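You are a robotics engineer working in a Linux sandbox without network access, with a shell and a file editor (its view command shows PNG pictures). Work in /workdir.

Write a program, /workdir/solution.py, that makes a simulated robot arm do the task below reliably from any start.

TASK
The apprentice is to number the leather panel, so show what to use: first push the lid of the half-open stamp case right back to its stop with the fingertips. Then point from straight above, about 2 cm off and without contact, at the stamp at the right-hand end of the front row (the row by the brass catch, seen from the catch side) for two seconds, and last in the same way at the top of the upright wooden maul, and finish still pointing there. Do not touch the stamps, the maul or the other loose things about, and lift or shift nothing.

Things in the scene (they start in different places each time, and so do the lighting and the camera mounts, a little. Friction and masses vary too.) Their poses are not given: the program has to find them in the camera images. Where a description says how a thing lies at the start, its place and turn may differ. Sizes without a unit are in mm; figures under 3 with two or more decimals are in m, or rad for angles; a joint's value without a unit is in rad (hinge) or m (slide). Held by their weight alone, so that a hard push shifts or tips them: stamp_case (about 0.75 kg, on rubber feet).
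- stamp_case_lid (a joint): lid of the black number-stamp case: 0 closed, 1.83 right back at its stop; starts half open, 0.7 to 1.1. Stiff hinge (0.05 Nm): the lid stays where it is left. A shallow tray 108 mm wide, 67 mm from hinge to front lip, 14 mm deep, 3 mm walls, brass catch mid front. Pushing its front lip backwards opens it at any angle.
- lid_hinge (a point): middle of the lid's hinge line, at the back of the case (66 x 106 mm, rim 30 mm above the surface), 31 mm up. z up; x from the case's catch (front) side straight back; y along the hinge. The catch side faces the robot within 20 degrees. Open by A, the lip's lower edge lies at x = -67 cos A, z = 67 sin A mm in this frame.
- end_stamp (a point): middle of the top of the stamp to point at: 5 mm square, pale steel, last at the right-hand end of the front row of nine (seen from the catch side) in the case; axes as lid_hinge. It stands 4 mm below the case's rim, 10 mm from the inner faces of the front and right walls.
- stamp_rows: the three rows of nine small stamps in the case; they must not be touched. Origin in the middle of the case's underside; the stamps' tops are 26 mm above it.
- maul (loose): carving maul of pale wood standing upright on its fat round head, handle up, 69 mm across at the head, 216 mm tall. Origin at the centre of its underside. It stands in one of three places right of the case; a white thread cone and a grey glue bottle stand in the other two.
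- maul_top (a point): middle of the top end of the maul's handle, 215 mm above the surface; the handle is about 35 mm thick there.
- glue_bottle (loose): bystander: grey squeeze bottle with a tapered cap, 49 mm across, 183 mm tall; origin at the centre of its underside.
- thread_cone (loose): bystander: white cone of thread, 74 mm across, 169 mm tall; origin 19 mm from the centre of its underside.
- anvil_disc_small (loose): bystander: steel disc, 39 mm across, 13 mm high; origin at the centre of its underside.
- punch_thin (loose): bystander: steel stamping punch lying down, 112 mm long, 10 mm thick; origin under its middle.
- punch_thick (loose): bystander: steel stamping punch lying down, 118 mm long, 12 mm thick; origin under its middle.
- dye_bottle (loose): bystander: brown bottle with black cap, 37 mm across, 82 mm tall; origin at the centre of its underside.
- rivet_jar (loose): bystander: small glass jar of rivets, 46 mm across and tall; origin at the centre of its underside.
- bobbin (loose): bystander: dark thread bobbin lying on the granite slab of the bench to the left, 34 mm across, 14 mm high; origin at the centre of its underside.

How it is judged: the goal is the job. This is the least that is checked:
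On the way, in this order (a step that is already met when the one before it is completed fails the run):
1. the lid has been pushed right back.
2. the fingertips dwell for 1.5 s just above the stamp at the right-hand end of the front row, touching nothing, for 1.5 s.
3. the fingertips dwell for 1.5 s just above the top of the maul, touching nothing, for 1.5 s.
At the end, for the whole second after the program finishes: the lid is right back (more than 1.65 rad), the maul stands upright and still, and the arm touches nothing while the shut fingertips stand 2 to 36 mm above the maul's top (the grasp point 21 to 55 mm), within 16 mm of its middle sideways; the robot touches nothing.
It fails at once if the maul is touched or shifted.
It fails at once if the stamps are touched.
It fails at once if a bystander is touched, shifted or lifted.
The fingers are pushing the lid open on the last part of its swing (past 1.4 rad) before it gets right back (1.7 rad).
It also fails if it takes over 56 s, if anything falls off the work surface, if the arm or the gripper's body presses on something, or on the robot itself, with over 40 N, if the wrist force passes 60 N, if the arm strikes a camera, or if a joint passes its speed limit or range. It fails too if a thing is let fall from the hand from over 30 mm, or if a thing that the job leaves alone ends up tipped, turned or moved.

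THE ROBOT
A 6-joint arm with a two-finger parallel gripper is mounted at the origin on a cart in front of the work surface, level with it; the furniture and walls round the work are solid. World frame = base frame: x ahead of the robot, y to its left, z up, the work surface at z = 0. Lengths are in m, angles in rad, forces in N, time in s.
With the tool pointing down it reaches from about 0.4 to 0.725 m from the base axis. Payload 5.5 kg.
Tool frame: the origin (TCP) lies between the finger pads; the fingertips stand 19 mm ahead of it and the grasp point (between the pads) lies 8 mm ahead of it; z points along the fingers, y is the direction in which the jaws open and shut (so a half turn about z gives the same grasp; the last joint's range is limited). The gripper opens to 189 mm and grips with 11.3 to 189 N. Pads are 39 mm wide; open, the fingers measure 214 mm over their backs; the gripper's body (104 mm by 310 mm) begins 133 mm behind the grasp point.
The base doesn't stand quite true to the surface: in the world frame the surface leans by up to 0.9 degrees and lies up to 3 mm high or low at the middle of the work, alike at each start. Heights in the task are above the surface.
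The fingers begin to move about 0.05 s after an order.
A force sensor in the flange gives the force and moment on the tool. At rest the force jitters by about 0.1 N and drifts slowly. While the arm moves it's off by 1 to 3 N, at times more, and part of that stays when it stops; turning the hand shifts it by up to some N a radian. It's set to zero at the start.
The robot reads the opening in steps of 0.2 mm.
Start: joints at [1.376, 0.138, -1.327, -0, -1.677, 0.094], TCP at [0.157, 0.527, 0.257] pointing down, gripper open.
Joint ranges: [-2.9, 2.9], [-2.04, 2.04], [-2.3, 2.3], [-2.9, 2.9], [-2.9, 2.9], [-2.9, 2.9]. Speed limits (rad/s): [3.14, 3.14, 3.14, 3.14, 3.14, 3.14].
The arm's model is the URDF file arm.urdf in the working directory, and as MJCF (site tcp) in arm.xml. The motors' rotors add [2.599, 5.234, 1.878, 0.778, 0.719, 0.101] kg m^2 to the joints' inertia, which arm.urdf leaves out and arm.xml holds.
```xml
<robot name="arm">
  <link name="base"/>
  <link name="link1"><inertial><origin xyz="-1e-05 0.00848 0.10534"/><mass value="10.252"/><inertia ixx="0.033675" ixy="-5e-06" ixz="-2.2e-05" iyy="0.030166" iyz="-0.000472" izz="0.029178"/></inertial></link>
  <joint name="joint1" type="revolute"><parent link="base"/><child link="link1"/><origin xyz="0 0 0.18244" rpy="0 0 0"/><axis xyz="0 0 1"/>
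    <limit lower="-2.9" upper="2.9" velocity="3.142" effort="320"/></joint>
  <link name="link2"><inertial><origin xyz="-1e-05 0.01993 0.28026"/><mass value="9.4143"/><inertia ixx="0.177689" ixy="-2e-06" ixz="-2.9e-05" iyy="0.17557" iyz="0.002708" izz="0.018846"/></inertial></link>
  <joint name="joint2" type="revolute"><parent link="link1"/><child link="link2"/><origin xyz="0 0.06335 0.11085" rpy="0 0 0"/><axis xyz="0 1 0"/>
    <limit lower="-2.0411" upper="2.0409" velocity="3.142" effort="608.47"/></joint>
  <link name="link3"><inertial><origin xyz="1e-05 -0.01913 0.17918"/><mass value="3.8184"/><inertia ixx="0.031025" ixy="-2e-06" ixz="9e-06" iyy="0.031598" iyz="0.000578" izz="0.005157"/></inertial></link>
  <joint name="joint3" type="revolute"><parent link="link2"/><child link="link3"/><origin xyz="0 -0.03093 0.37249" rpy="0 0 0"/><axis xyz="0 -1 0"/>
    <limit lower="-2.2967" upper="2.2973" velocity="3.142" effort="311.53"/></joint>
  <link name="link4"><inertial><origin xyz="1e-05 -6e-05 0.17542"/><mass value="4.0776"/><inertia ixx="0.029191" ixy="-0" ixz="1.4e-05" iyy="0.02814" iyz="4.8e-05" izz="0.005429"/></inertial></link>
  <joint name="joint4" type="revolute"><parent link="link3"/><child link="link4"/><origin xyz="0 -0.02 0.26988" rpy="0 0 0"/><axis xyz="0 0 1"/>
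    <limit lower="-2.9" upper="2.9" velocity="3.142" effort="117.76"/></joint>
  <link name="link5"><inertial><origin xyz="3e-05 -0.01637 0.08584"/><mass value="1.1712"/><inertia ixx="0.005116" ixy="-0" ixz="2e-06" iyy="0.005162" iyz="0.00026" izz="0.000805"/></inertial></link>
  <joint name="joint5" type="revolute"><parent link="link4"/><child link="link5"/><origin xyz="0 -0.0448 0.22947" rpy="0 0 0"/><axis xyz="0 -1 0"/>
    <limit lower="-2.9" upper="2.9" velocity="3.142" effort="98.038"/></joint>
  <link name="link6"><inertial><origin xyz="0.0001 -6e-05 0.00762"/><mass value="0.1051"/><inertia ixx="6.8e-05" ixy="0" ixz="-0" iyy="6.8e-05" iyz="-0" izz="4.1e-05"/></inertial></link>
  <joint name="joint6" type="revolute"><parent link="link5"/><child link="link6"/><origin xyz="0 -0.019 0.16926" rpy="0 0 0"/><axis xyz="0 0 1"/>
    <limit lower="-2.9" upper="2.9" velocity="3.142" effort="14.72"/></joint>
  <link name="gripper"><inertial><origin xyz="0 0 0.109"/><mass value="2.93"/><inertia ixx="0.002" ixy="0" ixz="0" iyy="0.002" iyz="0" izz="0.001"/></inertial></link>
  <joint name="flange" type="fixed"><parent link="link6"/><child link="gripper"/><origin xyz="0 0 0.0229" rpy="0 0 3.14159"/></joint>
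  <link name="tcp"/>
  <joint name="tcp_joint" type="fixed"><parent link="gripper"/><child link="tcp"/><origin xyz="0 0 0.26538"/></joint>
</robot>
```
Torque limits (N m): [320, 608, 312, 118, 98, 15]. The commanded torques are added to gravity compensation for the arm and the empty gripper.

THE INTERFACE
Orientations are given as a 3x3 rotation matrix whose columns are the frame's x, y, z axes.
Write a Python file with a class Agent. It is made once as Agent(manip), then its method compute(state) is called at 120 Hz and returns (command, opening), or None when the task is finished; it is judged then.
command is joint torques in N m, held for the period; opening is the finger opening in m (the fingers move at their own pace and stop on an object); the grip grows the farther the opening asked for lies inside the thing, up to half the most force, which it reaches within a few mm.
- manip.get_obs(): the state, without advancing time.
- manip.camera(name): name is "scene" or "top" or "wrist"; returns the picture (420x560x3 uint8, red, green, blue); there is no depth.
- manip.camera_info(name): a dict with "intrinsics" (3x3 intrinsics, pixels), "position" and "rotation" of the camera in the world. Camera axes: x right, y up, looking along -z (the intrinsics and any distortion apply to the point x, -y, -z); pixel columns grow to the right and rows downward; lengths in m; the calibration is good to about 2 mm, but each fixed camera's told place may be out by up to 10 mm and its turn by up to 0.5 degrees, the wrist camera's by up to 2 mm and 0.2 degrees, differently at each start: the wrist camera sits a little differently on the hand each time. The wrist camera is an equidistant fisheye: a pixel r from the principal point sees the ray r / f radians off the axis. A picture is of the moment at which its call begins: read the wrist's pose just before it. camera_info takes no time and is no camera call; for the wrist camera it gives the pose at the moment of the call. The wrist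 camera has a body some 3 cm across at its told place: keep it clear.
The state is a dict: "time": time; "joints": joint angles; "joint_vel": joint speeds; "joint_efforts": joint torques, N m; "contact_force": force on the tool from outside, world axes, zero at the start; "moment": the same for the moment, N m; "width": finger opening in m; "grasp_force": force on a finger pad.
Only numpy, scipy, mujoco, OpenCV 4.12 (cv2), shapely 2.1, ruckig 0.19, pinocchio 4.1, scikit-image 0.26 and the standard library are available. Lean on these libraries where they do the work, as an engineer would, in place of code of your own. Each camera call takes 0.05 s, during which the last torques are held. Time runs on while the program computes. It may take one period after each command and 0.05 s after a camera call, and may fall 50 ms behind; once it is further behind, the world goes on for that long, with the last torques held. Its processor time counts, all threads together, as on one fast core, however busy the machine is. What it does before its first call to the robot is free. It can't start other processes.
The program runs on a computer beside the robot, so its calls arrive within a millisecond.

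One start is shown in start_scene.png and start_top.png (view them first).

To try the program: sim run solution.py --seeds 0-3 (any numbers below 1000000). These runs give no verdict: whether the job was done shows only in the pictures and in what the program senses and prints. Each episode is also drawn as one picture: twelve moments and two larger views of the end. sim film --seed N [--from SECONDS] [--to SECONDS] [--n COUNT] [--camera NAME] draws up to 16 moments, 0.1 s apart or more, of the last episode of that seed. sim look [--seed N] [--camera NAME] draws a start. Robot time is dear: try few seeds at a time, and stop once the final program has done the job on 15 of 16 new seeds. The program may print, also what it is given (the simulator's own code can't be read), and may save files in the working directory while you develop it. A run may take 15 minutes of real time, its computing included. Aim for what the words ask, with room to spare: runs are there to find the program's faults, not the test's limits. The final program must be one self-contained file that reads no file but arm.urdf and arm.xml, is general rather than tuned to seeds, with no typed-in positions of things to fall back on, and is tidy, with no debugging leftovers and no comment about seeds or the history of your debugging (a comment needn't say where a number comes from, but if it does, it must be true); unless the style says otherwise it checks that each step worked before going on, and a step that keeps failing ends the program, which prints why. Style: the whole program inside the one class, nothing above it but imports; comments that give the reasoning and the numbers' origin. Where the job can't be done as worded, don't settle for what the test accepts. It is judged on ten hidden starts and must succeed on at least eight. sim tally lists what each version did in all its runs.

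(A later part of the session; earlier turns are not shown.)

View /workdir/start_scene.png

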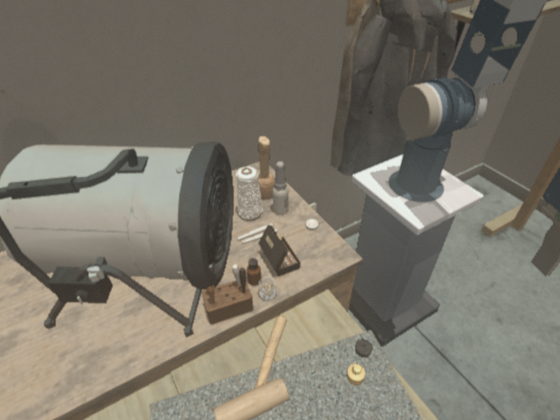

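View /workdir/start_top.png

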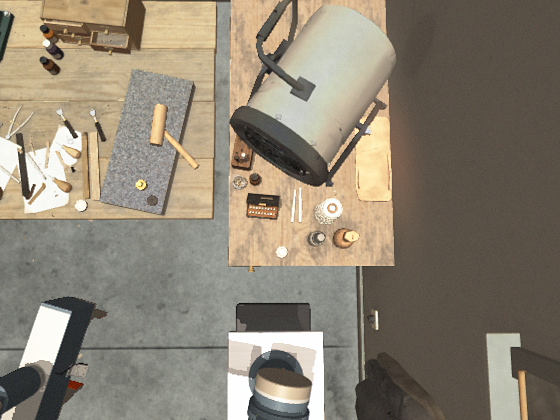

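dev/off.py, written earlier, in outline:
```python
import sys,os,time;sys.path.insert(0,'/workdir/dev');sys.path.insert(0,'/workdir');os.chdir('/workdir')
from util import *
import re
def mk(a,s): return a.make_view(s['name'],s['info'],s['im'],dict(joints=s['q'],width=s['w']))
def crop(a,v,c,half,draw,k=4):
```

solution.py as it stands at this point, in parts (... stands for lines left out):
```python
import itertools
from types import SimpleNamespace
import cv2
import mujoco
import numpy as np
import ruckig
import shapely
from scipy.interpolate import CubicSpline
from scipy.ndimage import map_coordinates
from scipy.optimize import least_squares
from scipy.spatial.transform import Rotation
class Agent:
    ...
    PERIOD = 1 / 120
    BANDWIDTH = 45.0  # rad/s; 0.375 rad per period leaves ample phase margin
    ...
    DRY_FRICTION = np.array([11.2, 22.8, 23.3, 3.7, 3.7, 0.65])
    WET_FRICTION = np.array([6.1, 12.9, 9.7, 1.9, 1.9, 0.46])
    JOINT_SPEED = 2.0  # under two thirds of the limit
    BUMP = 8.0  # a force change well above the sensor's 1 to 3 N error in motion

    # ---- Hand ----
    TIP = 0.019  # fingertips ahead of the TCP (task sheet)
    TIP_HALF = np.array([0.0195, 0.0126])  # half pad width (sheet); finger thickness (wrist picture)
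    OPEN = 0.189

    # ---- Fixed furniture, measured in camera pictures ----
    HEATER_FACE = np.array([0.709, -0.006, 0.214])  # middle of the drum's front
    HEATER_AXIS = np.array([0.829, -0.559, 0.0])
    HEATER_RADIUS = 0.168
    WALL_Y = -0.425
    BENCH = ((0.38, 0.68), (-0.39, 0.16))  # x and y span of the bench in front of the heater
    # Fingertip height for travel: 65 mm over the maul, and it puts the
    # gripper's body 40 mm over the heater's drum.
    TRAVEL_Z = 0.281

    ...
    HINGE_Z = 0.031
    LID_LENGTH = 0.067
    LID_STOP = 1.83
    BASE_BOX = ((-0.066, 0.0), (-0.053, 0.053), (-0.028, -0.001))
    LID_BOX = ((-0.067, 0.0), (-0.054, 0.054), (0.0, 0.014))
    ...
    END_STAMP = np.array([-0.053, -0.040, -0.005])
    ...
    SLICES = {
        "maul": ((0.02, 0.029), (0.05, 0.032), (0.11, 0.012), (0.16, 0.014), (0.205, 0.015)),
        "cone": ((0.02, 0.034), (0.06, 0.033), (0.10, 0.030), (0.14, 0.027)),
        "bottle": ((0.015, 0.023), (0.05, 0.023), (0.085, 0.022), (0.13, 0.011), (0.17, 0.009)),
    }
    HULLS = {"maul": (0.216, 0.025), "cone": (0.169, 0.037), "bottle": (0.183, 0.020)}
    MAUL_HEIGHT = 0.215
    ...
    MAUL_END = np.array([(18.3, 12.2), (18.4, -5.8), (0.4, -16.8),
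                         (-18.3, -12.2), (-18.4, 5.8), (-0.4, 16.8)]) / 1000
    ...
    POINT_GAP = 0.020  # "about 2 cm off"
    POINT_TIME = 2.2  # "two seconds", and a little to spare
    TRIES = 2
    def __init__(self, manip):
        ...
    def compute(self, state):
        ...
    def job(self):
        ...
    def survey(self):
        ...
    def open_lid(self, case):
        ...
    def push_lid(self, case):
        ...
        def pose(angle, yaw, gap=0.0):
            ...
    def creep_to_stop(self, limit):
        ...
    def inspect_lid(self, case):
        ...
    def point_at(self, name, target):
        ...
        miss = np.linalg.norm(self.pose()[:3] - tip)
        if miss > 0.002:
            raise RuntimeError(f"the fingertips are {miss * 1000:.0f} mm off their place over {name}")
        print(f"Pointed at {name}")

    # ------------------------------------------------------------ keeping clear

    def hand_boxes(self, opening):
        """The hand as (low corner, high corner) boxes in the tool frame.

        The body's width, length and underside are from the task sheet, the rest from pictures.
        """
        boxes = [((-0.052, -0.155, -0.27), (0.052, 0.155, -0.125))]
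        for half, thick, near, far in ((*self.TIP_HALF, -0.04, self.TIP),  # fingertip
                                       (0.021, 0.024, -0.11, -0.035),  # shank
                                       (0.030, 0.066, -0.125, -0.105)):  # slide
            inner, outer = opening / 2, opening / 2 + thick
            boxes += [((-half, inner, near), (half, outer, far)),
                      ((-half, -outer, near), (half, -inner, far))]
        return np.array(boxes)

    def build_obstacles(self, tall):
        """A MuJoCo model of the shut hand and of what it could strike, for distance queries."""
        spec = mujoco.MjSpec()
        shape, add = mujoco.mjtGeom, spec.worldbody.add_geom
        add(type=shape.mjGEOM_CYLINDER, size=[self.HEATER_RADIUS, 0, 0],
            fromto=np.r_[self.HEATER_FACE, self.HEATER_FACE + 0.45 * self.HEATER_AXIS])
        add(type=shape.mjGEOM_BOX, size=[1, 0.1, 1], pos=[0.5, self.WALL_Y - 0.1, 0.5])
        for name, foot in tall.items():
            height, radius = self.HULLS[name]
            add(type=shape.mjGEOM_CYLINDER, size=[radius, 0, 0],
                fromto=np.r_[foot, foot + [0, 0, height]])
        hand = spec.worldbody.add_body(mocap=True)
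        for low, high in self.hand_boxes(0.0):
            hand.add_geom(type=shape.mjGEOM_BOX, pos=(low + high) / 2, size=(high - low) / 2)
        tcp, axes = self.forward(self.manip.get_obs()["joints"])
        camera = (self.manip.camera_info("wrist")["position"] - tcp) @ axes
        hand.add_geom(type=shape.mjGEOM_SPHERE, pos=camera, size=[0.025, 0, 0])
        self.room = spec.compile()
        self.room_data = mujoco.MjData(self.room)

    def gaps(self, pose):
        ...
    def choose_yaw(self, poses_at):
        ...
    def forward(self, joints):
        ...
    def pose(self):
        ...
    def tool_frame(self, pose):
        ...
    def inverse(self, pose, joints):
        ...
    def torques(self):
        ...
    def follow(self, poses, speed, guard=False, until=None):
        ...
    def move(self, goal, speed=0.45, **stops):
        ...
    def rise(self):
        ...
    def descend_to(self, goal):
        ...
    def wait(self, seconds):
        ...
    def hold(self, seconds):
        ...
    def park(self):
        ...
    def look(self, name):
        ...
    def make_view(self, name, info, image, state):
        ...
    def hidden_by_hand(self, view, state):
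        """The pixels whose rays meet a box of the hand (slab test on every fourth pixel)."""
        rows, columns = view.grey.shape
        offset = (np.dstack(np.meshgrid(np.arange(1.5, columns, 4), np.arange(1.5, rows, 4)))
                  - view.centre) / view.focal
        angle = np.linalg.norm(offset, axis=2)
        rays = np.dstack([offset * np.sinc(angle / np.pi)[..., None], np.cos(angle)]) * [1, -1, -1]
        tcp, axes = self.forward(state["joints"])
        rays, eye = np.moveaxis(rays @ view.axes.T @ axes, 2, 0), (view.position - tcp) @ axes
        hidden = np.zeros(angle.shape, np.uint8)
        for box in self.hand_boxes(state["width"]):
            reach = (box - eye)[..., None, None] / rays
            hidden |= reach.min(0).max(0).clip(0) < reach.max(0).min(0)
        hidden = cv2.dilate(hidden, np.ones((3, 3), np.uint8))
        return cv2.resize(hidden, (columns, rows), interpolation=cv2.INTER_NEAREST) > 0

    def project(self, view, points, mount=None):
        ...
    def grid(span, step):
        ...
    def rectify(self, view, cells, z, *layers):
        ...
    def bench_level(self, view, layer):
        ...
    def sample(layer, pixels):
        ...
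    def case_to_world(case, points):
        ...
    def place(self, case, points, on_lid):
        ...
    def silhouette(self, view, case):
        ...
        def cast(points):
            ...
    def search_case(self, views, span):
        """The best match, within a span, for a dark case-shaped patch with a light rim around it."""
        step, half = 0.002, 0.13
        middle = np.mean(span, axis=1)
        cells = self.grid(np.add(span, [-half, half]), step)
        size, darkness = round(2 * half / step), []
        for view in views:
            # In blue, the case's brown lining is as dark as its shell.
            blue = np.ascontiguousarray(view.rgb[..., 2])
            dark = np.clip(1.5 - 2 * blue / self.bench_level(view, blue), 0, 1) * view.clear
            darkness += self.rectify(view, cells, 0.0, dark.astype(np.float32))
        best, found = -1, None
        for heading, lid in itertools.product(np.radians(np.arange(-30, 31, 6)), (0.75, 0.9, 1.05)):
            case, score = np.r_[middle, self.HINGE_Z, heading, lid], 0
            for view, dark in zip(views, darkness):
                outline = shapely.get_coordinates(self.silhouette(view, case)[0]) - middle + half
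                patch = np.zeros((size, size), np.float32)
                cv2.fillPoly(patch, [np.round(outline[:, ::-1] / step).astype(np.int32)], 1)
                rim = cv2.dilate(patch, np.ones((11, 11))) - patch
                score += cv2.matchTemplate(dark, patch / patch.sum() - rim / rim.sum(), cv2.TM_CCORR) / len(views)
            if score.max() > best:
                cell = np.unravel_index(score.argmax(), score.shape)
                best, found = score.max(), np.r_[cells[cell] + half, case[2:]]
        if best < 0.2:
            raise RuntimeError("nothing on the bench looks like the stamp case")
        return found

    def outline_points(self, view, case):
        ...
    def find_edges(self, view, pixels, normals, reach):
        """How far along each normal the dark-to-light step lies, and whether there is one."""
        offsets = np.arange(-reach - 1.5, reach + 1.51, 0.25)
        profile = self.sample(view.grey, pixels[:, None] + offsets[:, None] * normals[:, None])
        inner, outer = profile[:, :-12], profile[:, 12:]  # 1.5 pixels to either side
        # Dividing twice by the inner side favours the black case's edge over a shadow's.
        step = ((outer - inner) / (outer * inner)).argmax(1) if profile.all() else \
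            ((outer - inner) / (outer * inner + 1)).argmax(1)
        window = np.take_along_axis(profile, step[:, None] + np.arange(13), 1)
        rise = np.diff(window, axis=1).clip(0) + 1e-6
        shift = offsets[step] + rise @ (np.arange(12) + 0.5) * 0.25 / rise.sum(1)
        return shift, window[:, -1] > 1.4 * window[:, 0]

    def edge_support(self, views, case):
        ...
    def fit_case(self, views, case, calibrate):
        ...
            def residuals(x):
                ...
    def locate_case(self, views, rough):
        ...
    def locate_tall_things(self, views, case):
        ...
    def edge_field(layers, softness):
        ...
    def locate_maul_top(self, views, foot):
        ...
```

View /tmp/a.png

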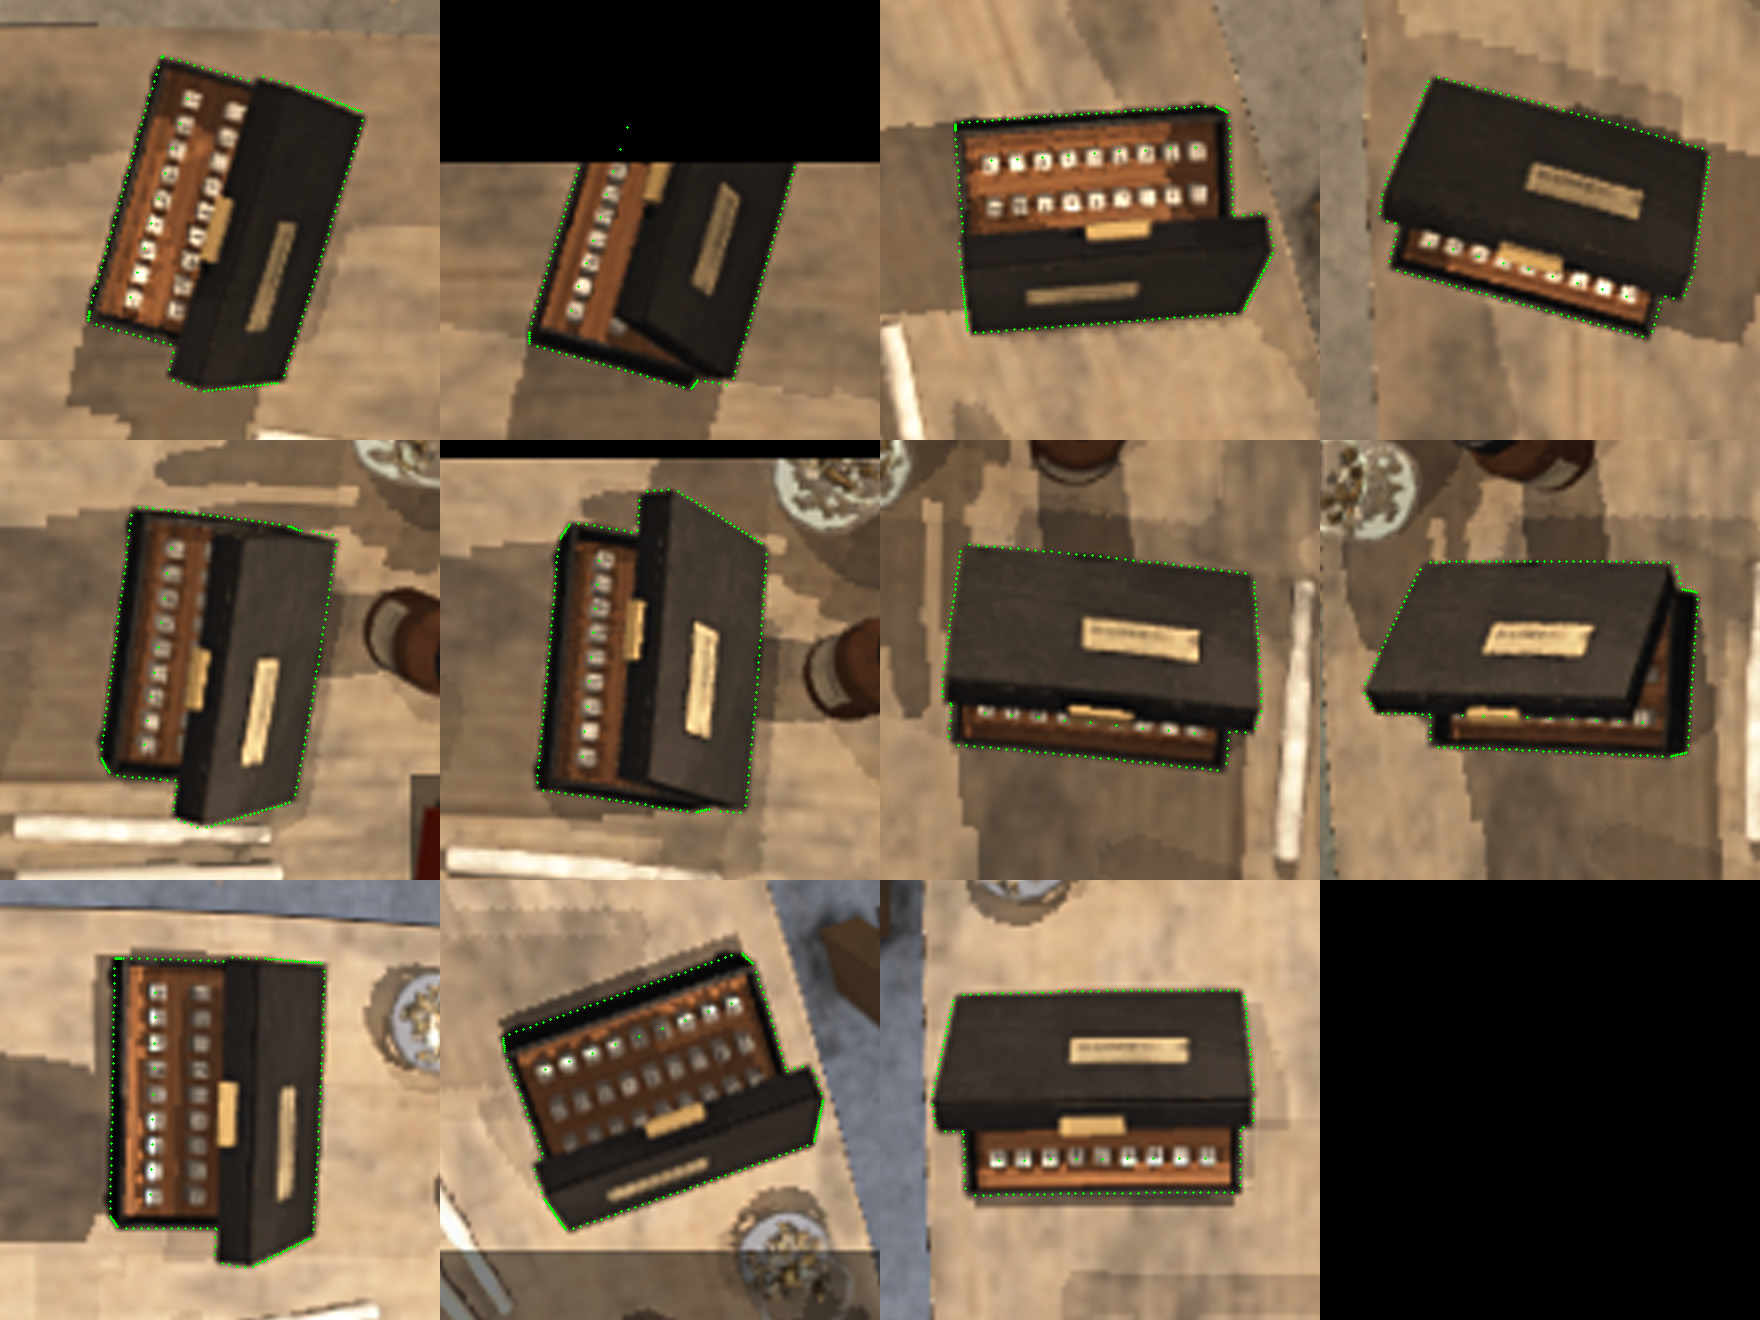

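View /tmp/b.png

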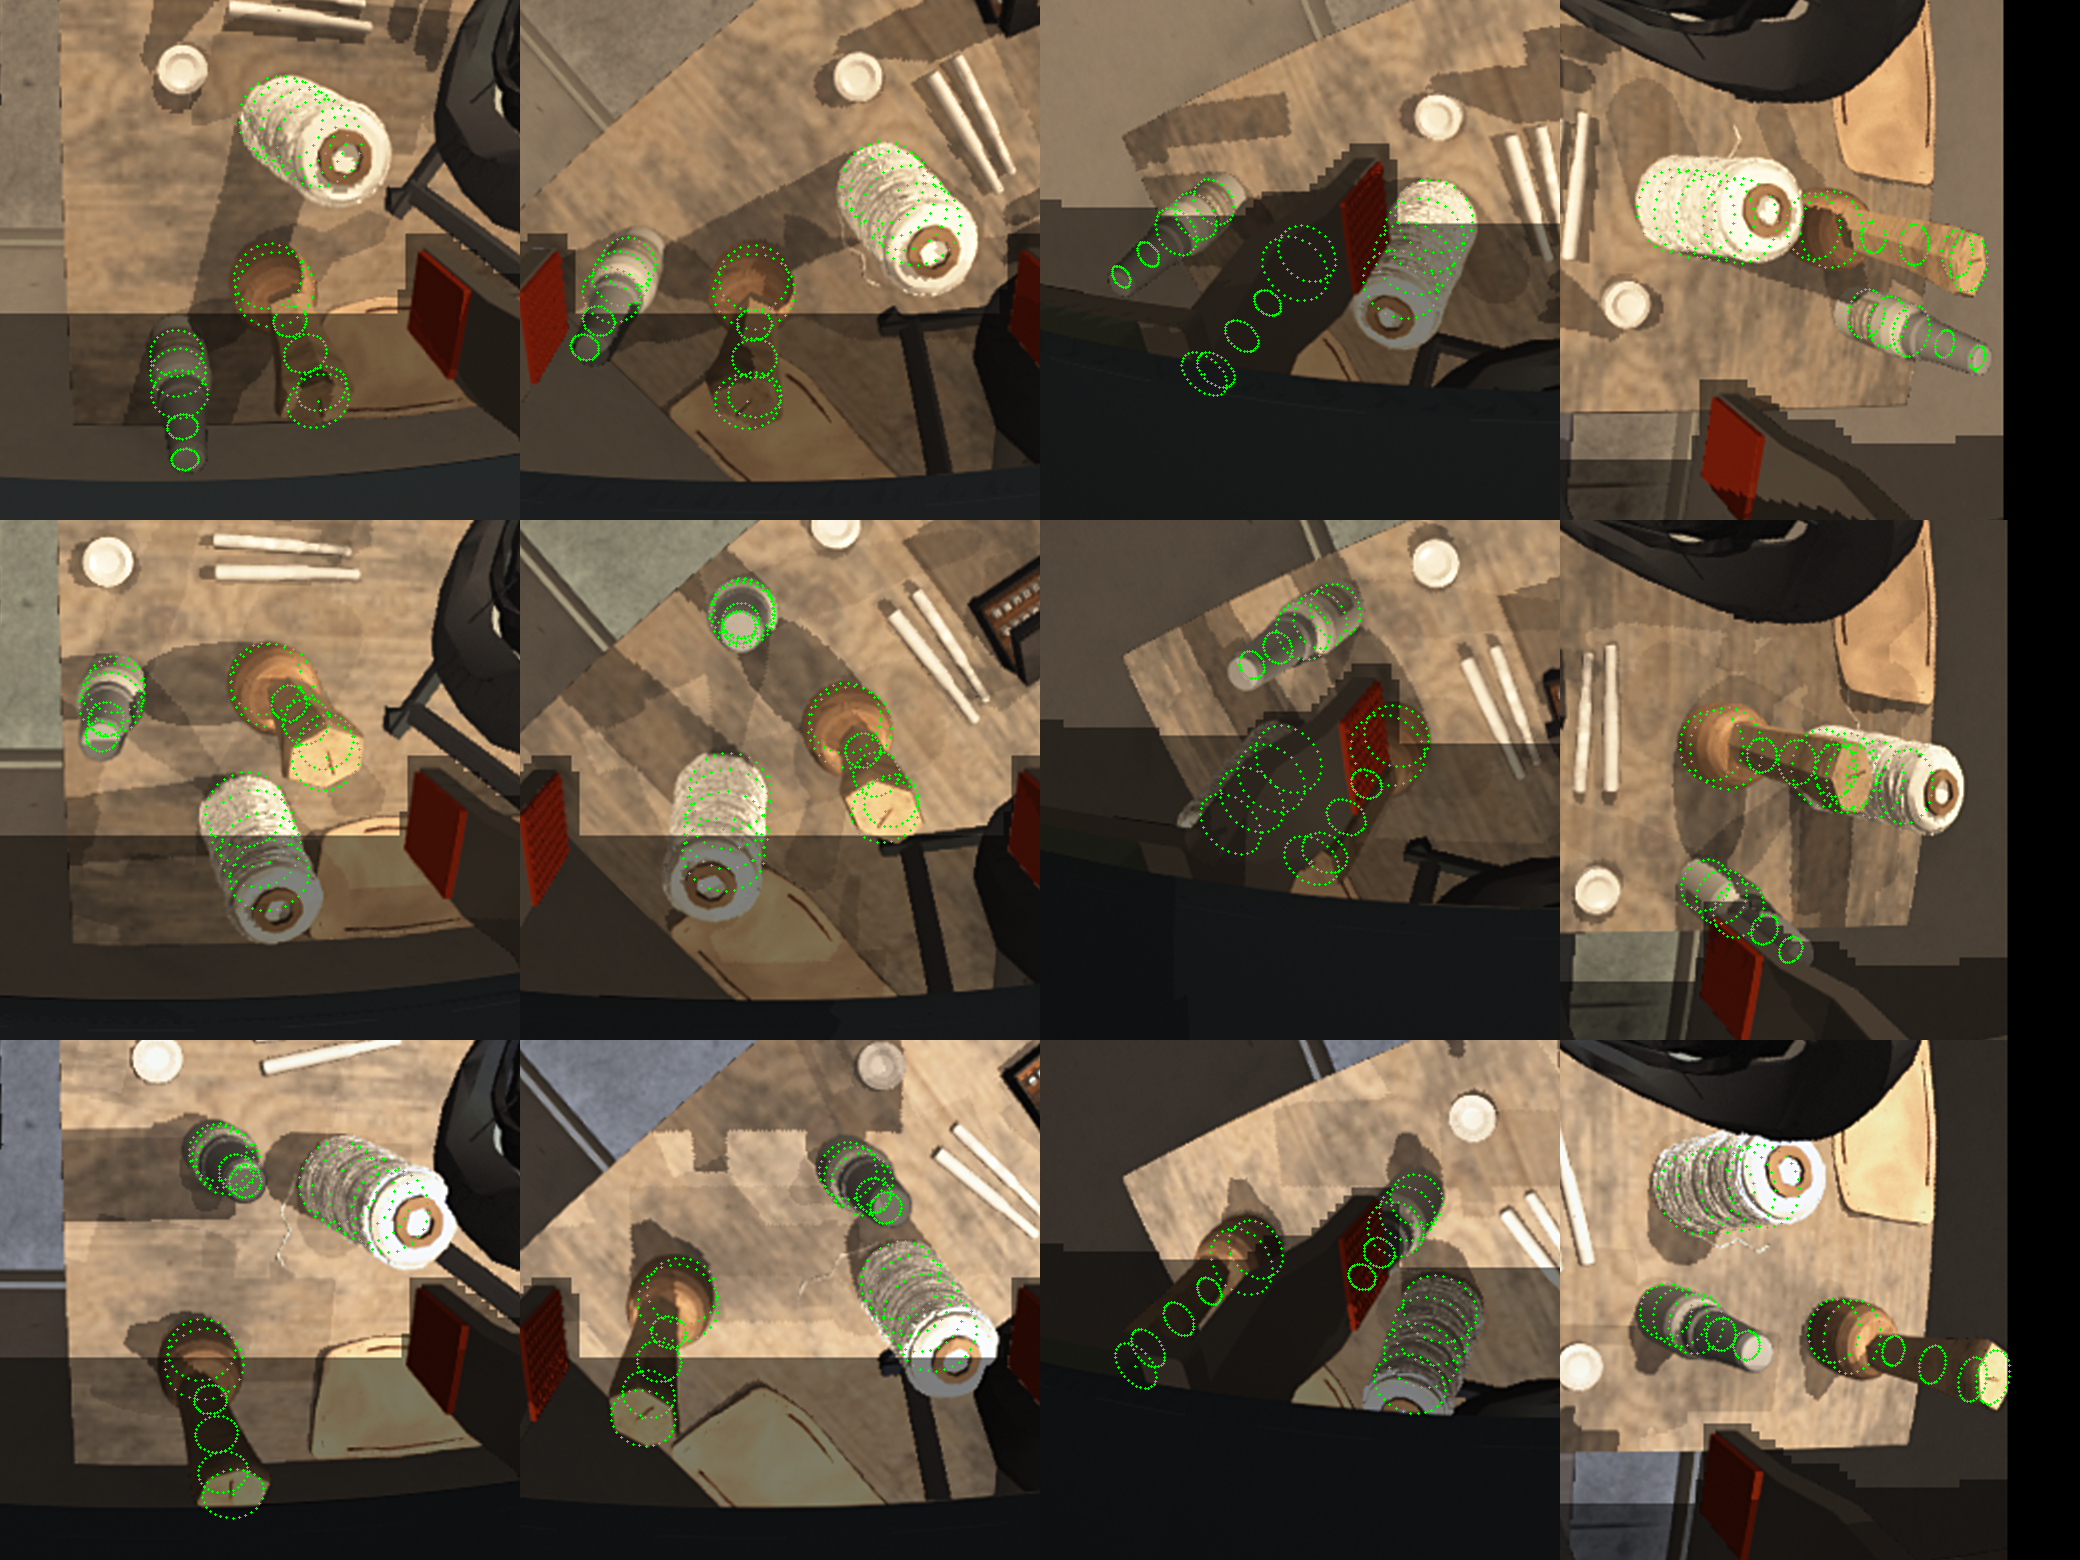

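```bash
cd /workdir; cat > dev/m2.py <<'E'
from off import *
import itertools
a=Agent(None);I=[]
S=load(1)['shots'];S0=load(0)['shots'];S3=load(3)['shots']
for s in (S[10],S[12],S0[1],S3[10],S3[12],S3[0]):
    p,R=s['tcp'];v=mk(a,s);P=[]
    for b in a.hand_boxes(s['w']):
        for ax in range(3):
            sp=[list(x) for x in b.T];sp[ax]=np.arange(b[0][ax],b[1][ax],.008);P+=list(itertools.product(*sp))
    I.append(crop(a,v,p-R[:,2]*.14,110,a.project(v,np.array(P)@R.T+p),3))
mosaic(I,3)
E
python dev/m2.py
```

View /tmp/a.png

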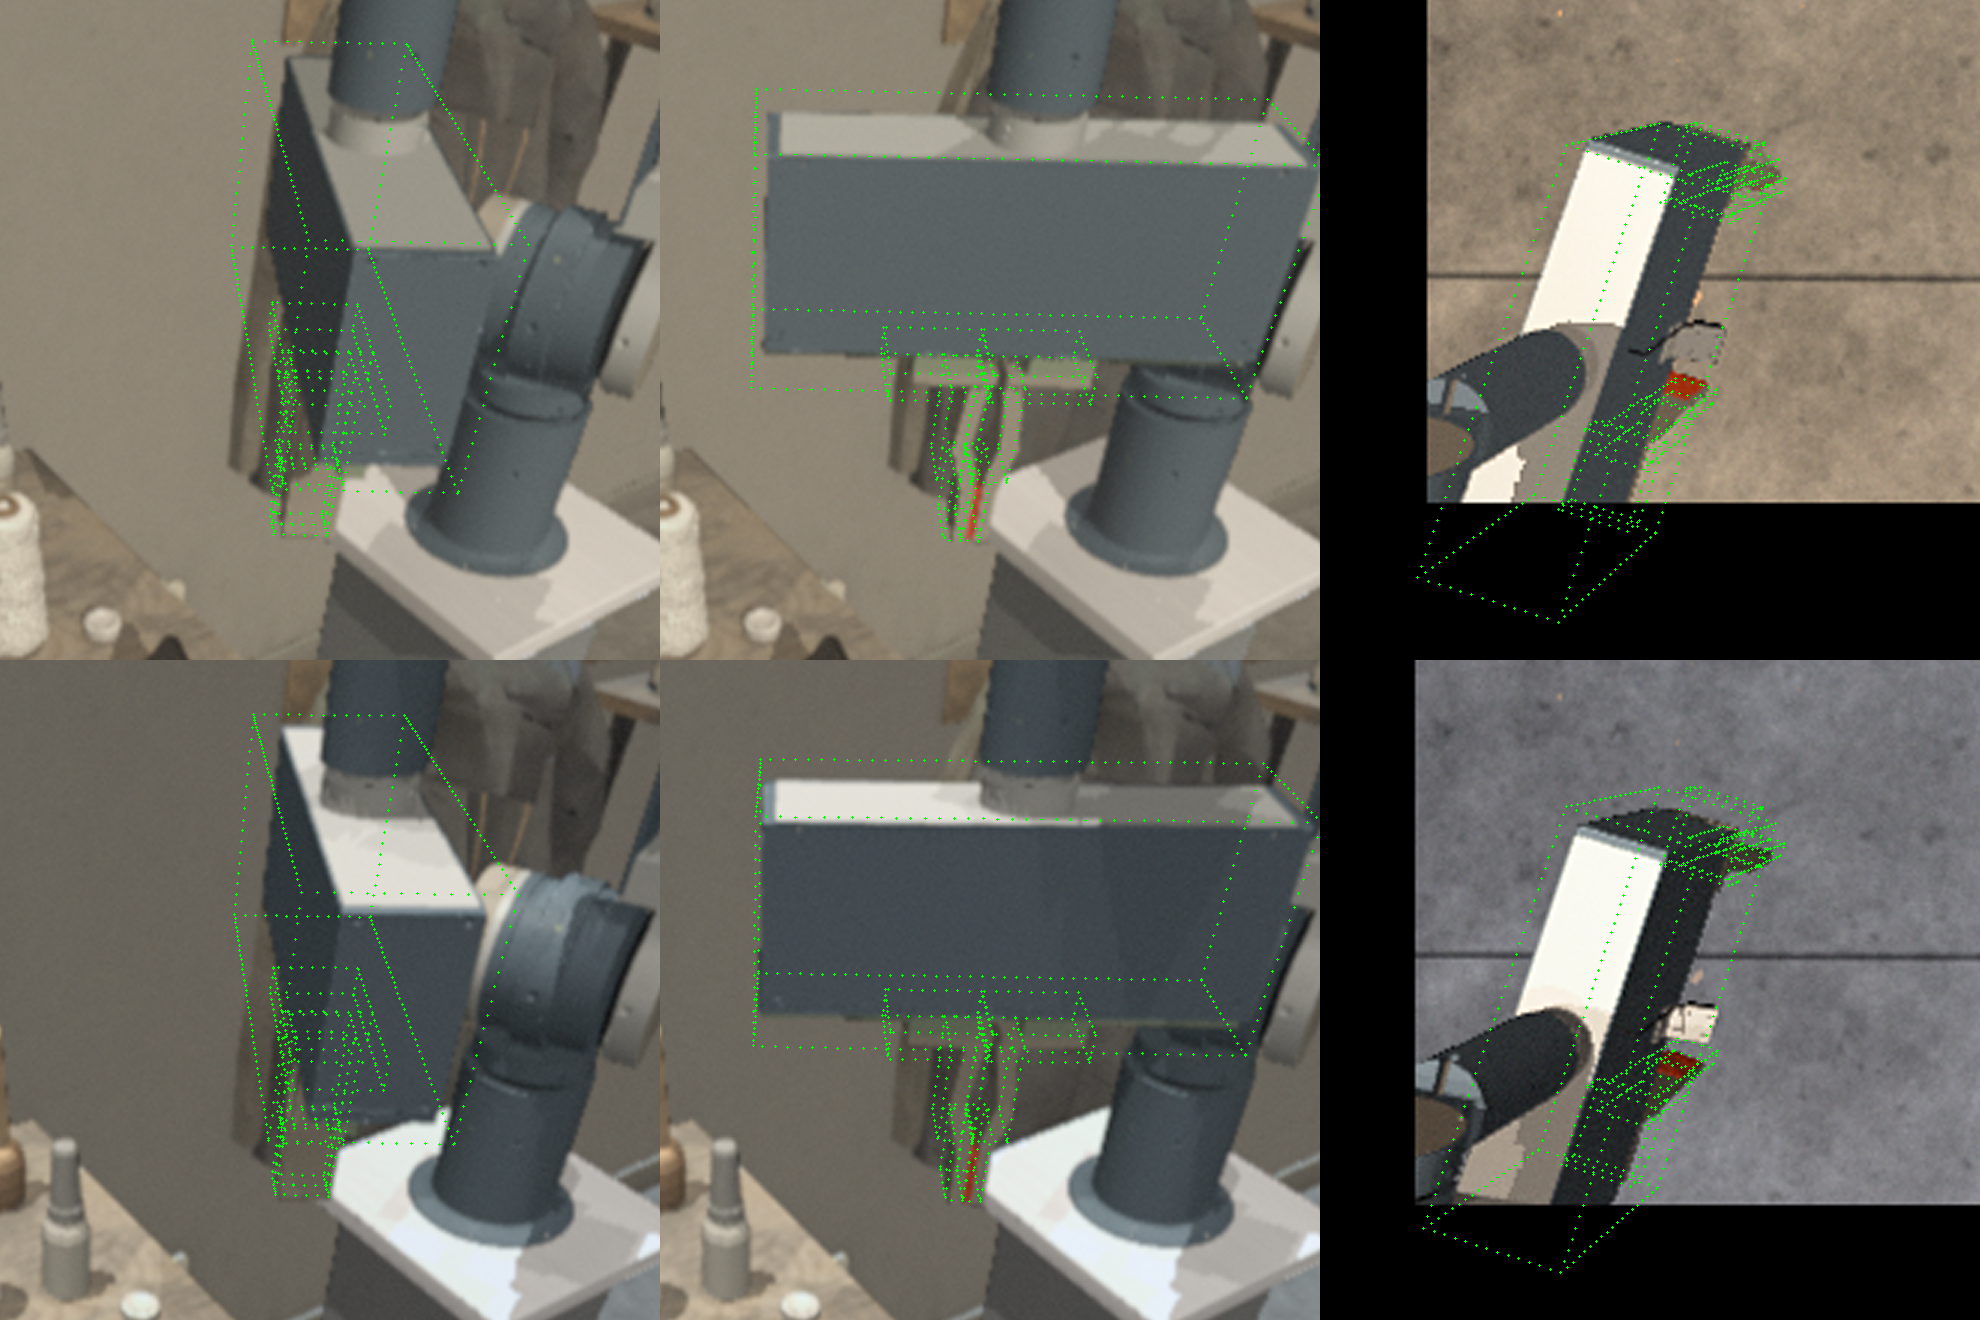

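```bash
cd /workdir; python - <<'E'
s=open('solution.py').read()
a=s.index('    def hand_boxes');b=s.index('        for half, thick')
s=s[:a]+'''    def hand_boxes(self, opening, body):
        """The hand as (low corner, high corner) boxes in the tool frame; finger sizes from pictures."""
        boxes = [body]
'''+s[b:]
s=s.replace('self.hand_boxes(0.0)','self.hand_boxes(0.0, self.BODY_ENVELOPE)').replace('self.hand_boxes(state["width"])','self.hand_boxes(state["width"], self.BODY_SEEN)')
s=s.replace('''    OPEN = 0.189
''','''    OPEN = 0.189
    # The gripper's body in the tool frame: as the task sheet gives it, for keeping
    # clear, and the slimmer shape that the cameras show, for masking pictures.
    BODY_ENVELOPE = ((-0.052, -0.155, -0.27), (0.052, 0.155, -0.125))
    BODY_SEEN = ((-0.035, -0.155, -0.26), (0.035, 0.155, -0.14))
''')
a=s.index('        # Dividing twice');b=s.index('        window = np.take')
s=s[:a]+'''        # The step in 1 / brightness favours the black case's edge over a shadow's.
        step = ((outer - inner) / (outer * inner + 1)).argmax(1)
'''+s[b:]
s=s.replace("np.clip(1.5 - 2 * blue / self.bench_level(view, blue), 0, 1)","np.clip(1.8 - 2 * blue / self.bench_level(view, blue), 0, 1)")
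open('solution.py','w').write(s)
E
cat > dev/t.py <<'E'
from off import *
a=Agent(None);s=dict(load(0)['shots'][1]);I=[]
for f in sorted(glob.glob('dev/top_*'))+[f'pics/look_{i}.png' for i in range(2,19,2)]+['start_top.png']:
    s['im']=cv2.imread(f)[...,::-1].copy();v=mk(a,s);c=a.search_case([v],a.BENCH)
    I.append(crop(a,v,np.array([.53,-.03,0]),60,a.outline_points(v,c)[2],2))
mosaic(I,9)
E
python dev/t.py
cat > dev/wrap.py <<'E'

import pickle,time
Base=Agent
class Agent(Base):
    def __init__(s,m): s.log=[];s.shots=[];s.ev=[];super().__init__(m)
    def make_view(s,name,info,image,state):
        s.shots.append(dict(name=name,info=info,im=image,q=state['joints'],w=state['width'],tcp=s.forward(state['joints'])))
        return super().make_view(name,info,image,state)
    def note(s,*a):
        np.set_printoptions(precision=4,suppress=True,linewidth=200);s.ev.append((s.state['time'],)+a);print('%.1f'%s.state['time'],*a)
    def fit_case(s,v,c,calibrate):
        r=super().fit_case(v,c,calibrate);s.note('case',r,round(s.edge_support(v,r),2),(s.mount*1e3).round(1) if calibrate else '');return r
    def locate_maul_top(s,v,f):
        r=super().locate_maul_top(v,f);s.note('maul',f,r);return r
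    def choose_yaw(s,f):
        r=super().choose_yaw(f);s.note('yaw',round(np.degrees(r)),'gap',round(min(min(s.gaps(p)) for p in f(r)),3));return r
    def creep_to_stop(s,*a):
        s.ev.append((s.state['time'],'creep',a));r=yield from super().creep_to_stop(*a);s.ev.append((s.state['time'],'crept',s.pose()));s.note('short of limit mm',round(1e3*np.linalg.norm((a[-1]-s.pose())[:2]),2),r);return r
    def compute(s,st):
        r=super().compute(st)
        s.log.append(np.r_[st['time'],s.pose(),st['contact_force'],st['moment'],(s.setpoint[0]-st['joints']) if s.setpoint else np.zeros(6)])
        if r is None:
            s.note('end',s.pose());pickle.dump(dict(shots=s.shots,log=s.log,ev=s.ev),open('dev/d_%d_%d.pkl'%(time.time()*10,1e4*s.shots[0]['info']['position'][0]),'wb'))
        return r
E
cat solution.py dev/wrap.py > dev/w.py; sim run dev/w.py --seeds 0
```

View /tmp/a.png

```text
   chk 0.591   chk 0.588   chk 0.71   chk 0.622   chk 0.577   chk 0.612   chk 0.711   chk 0.631   chk 0.647   chk 0.644   chk 0.437   chk 0.604   chk 0.733   chk 0.652   chk 0.678   chk 0.428   chk 0.625   chk 0.657   chk 0.726   chk 0.7   chk 0.562   chk 0.673   chk 0.693   chk 0.685   chk 0.614   chk 0.682   chk 0.705   chk 0.718   chk 0.612   chk 0.726   chk 0.653   chk 0.669   chk 0.682   chk 0.658seed 0: ran (30.87 s, 0.97 s of it while the program computed)
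  peaks (forces smoothed over 0.04 s; joint_speed as a share of its limit): {'wrist_N': 6.71, 'joint_speed': 0.64}
  printed:
    7.3 case [ 0.5115  0.0533  0.0279 -0.3416  1.0493] 1.0 [ 0.2  0.9  1.1  1.4 -1.2 -0.3]
    7.3 maul [ 0.572  -0.176  -0.0031] [ 0.577  -0.177   0.2149]
    7.3 yaw 110 gap 0.077
    15.7 short of limit mm 0.14 None
    19.0 case [ 0.5105  0.0539  0.0279 -0.3377  1.8808] 0.81 
    Lid seen at 1.88 rad
    19.0 yaw 110 gap 0.089
    Pointed at the end stamp
    25.0 yaw 40 gap 0.022
    Pointed at the maul
    29.6 end [ 0.577  -0.1769  0.2349  0.6986]
seed 0 drawn, picture: /workdir/pics/film_6_0.png
1 run
```

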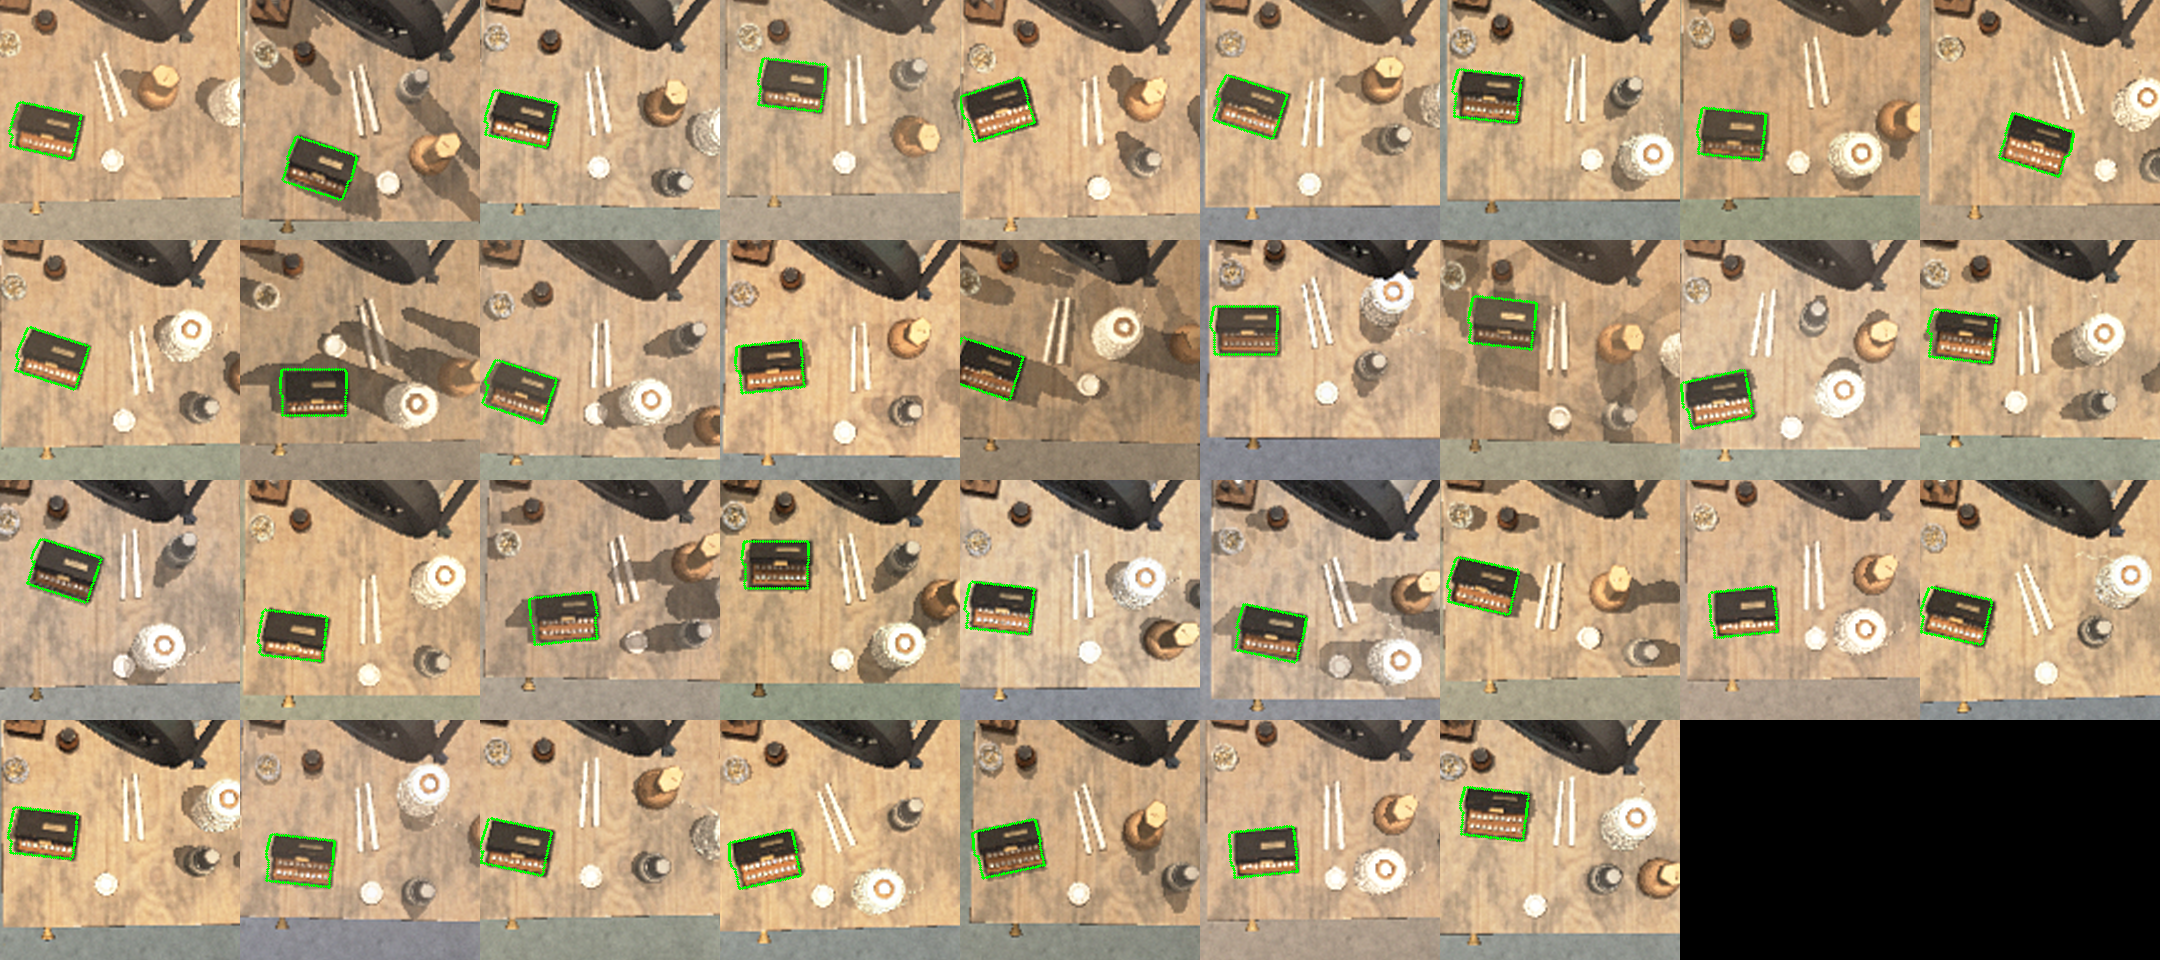

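```bash
cd /workdir; cat > dev/t2.py <<'E'
from off import *
def plot(D):
    L=np.array(D['log']);t0=[e[0] for e in D['ev'] if e[1]=='creep'][0];t1=[e[0] for e in D['ev'] if e[1]=='crept'][0]
    c=[e[2] for e in D['ev'] if e[1]=='case'][0];d=np.array([np.cos(c[3]),np.sin(c[3]),0])
    M=L[(L[:,0]>t0-3.2)&(L[:,0]<t1+.8)];im=np.full((420,900,3),255,'u1');X=(M[:,0]-M[0,0])*130
    for k in range(-4,5): cv2.line(im,(0,210+50*k),(900,210+50*k),(200,200,200))
    for t in (t0,t1): cv2.line(im,(int((t-M[0,0])*130),0),(int((t-M[0,0])*130),420),(150,150,150))
    F=M[:,5:8]-M[:10,5:8].mean(0);T=M[:,8:11]-M[:10,8:11].mean(0)
    for y,col in ((-F@d,(255,0,0)),(F[:,2],(0,0,255)),(T@np.cross([0,0,1],d)/.284,(0,160,0)),((M[:,1:4]@d-(M[:,1:4]@d).max())*200,(0,0,0))):
        cv2.polylines(im,[np.c_[X,210-50*y].astype('i4')],False,col)
    return im
def insp(D,I):
    a=Agent(None);C=[e for e in D['ev'] if e[1]=='case'];a.mount=C[0][4]/1e3;c=C[-1][2]
    for s in D['shots'][-2:]:
        v=mk(a,s);I.append(crop(a,v,a.case_to_world(c,[-.02,0,.01]),55,a.outline_points(v,c)[2]))
if __name__=='__main__':
    P=[];I=[]
    for k in sys.argv[1:]:
        D=load(int(k));P.append(plot(D));insp(D,I);print(np.abs(np.array(D['log'])[:,11:]).max(0)*1e3)
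    mosaic(P,2);mosaic(I,4,'/tmp/b.png')
E
python dev/t2.py -1; sim film --seed 0 --from 9 --to 16.5 --n 12 --camera wrist
```

View /tmp/a.png

View /tmp/b.png

View /workdir/pics/film_6_0.png

```text
[0.2404 0.3384 0.3416 0.2109 0.3392 0.7896]
picture: /workdir/pics/part_0_0.png
```

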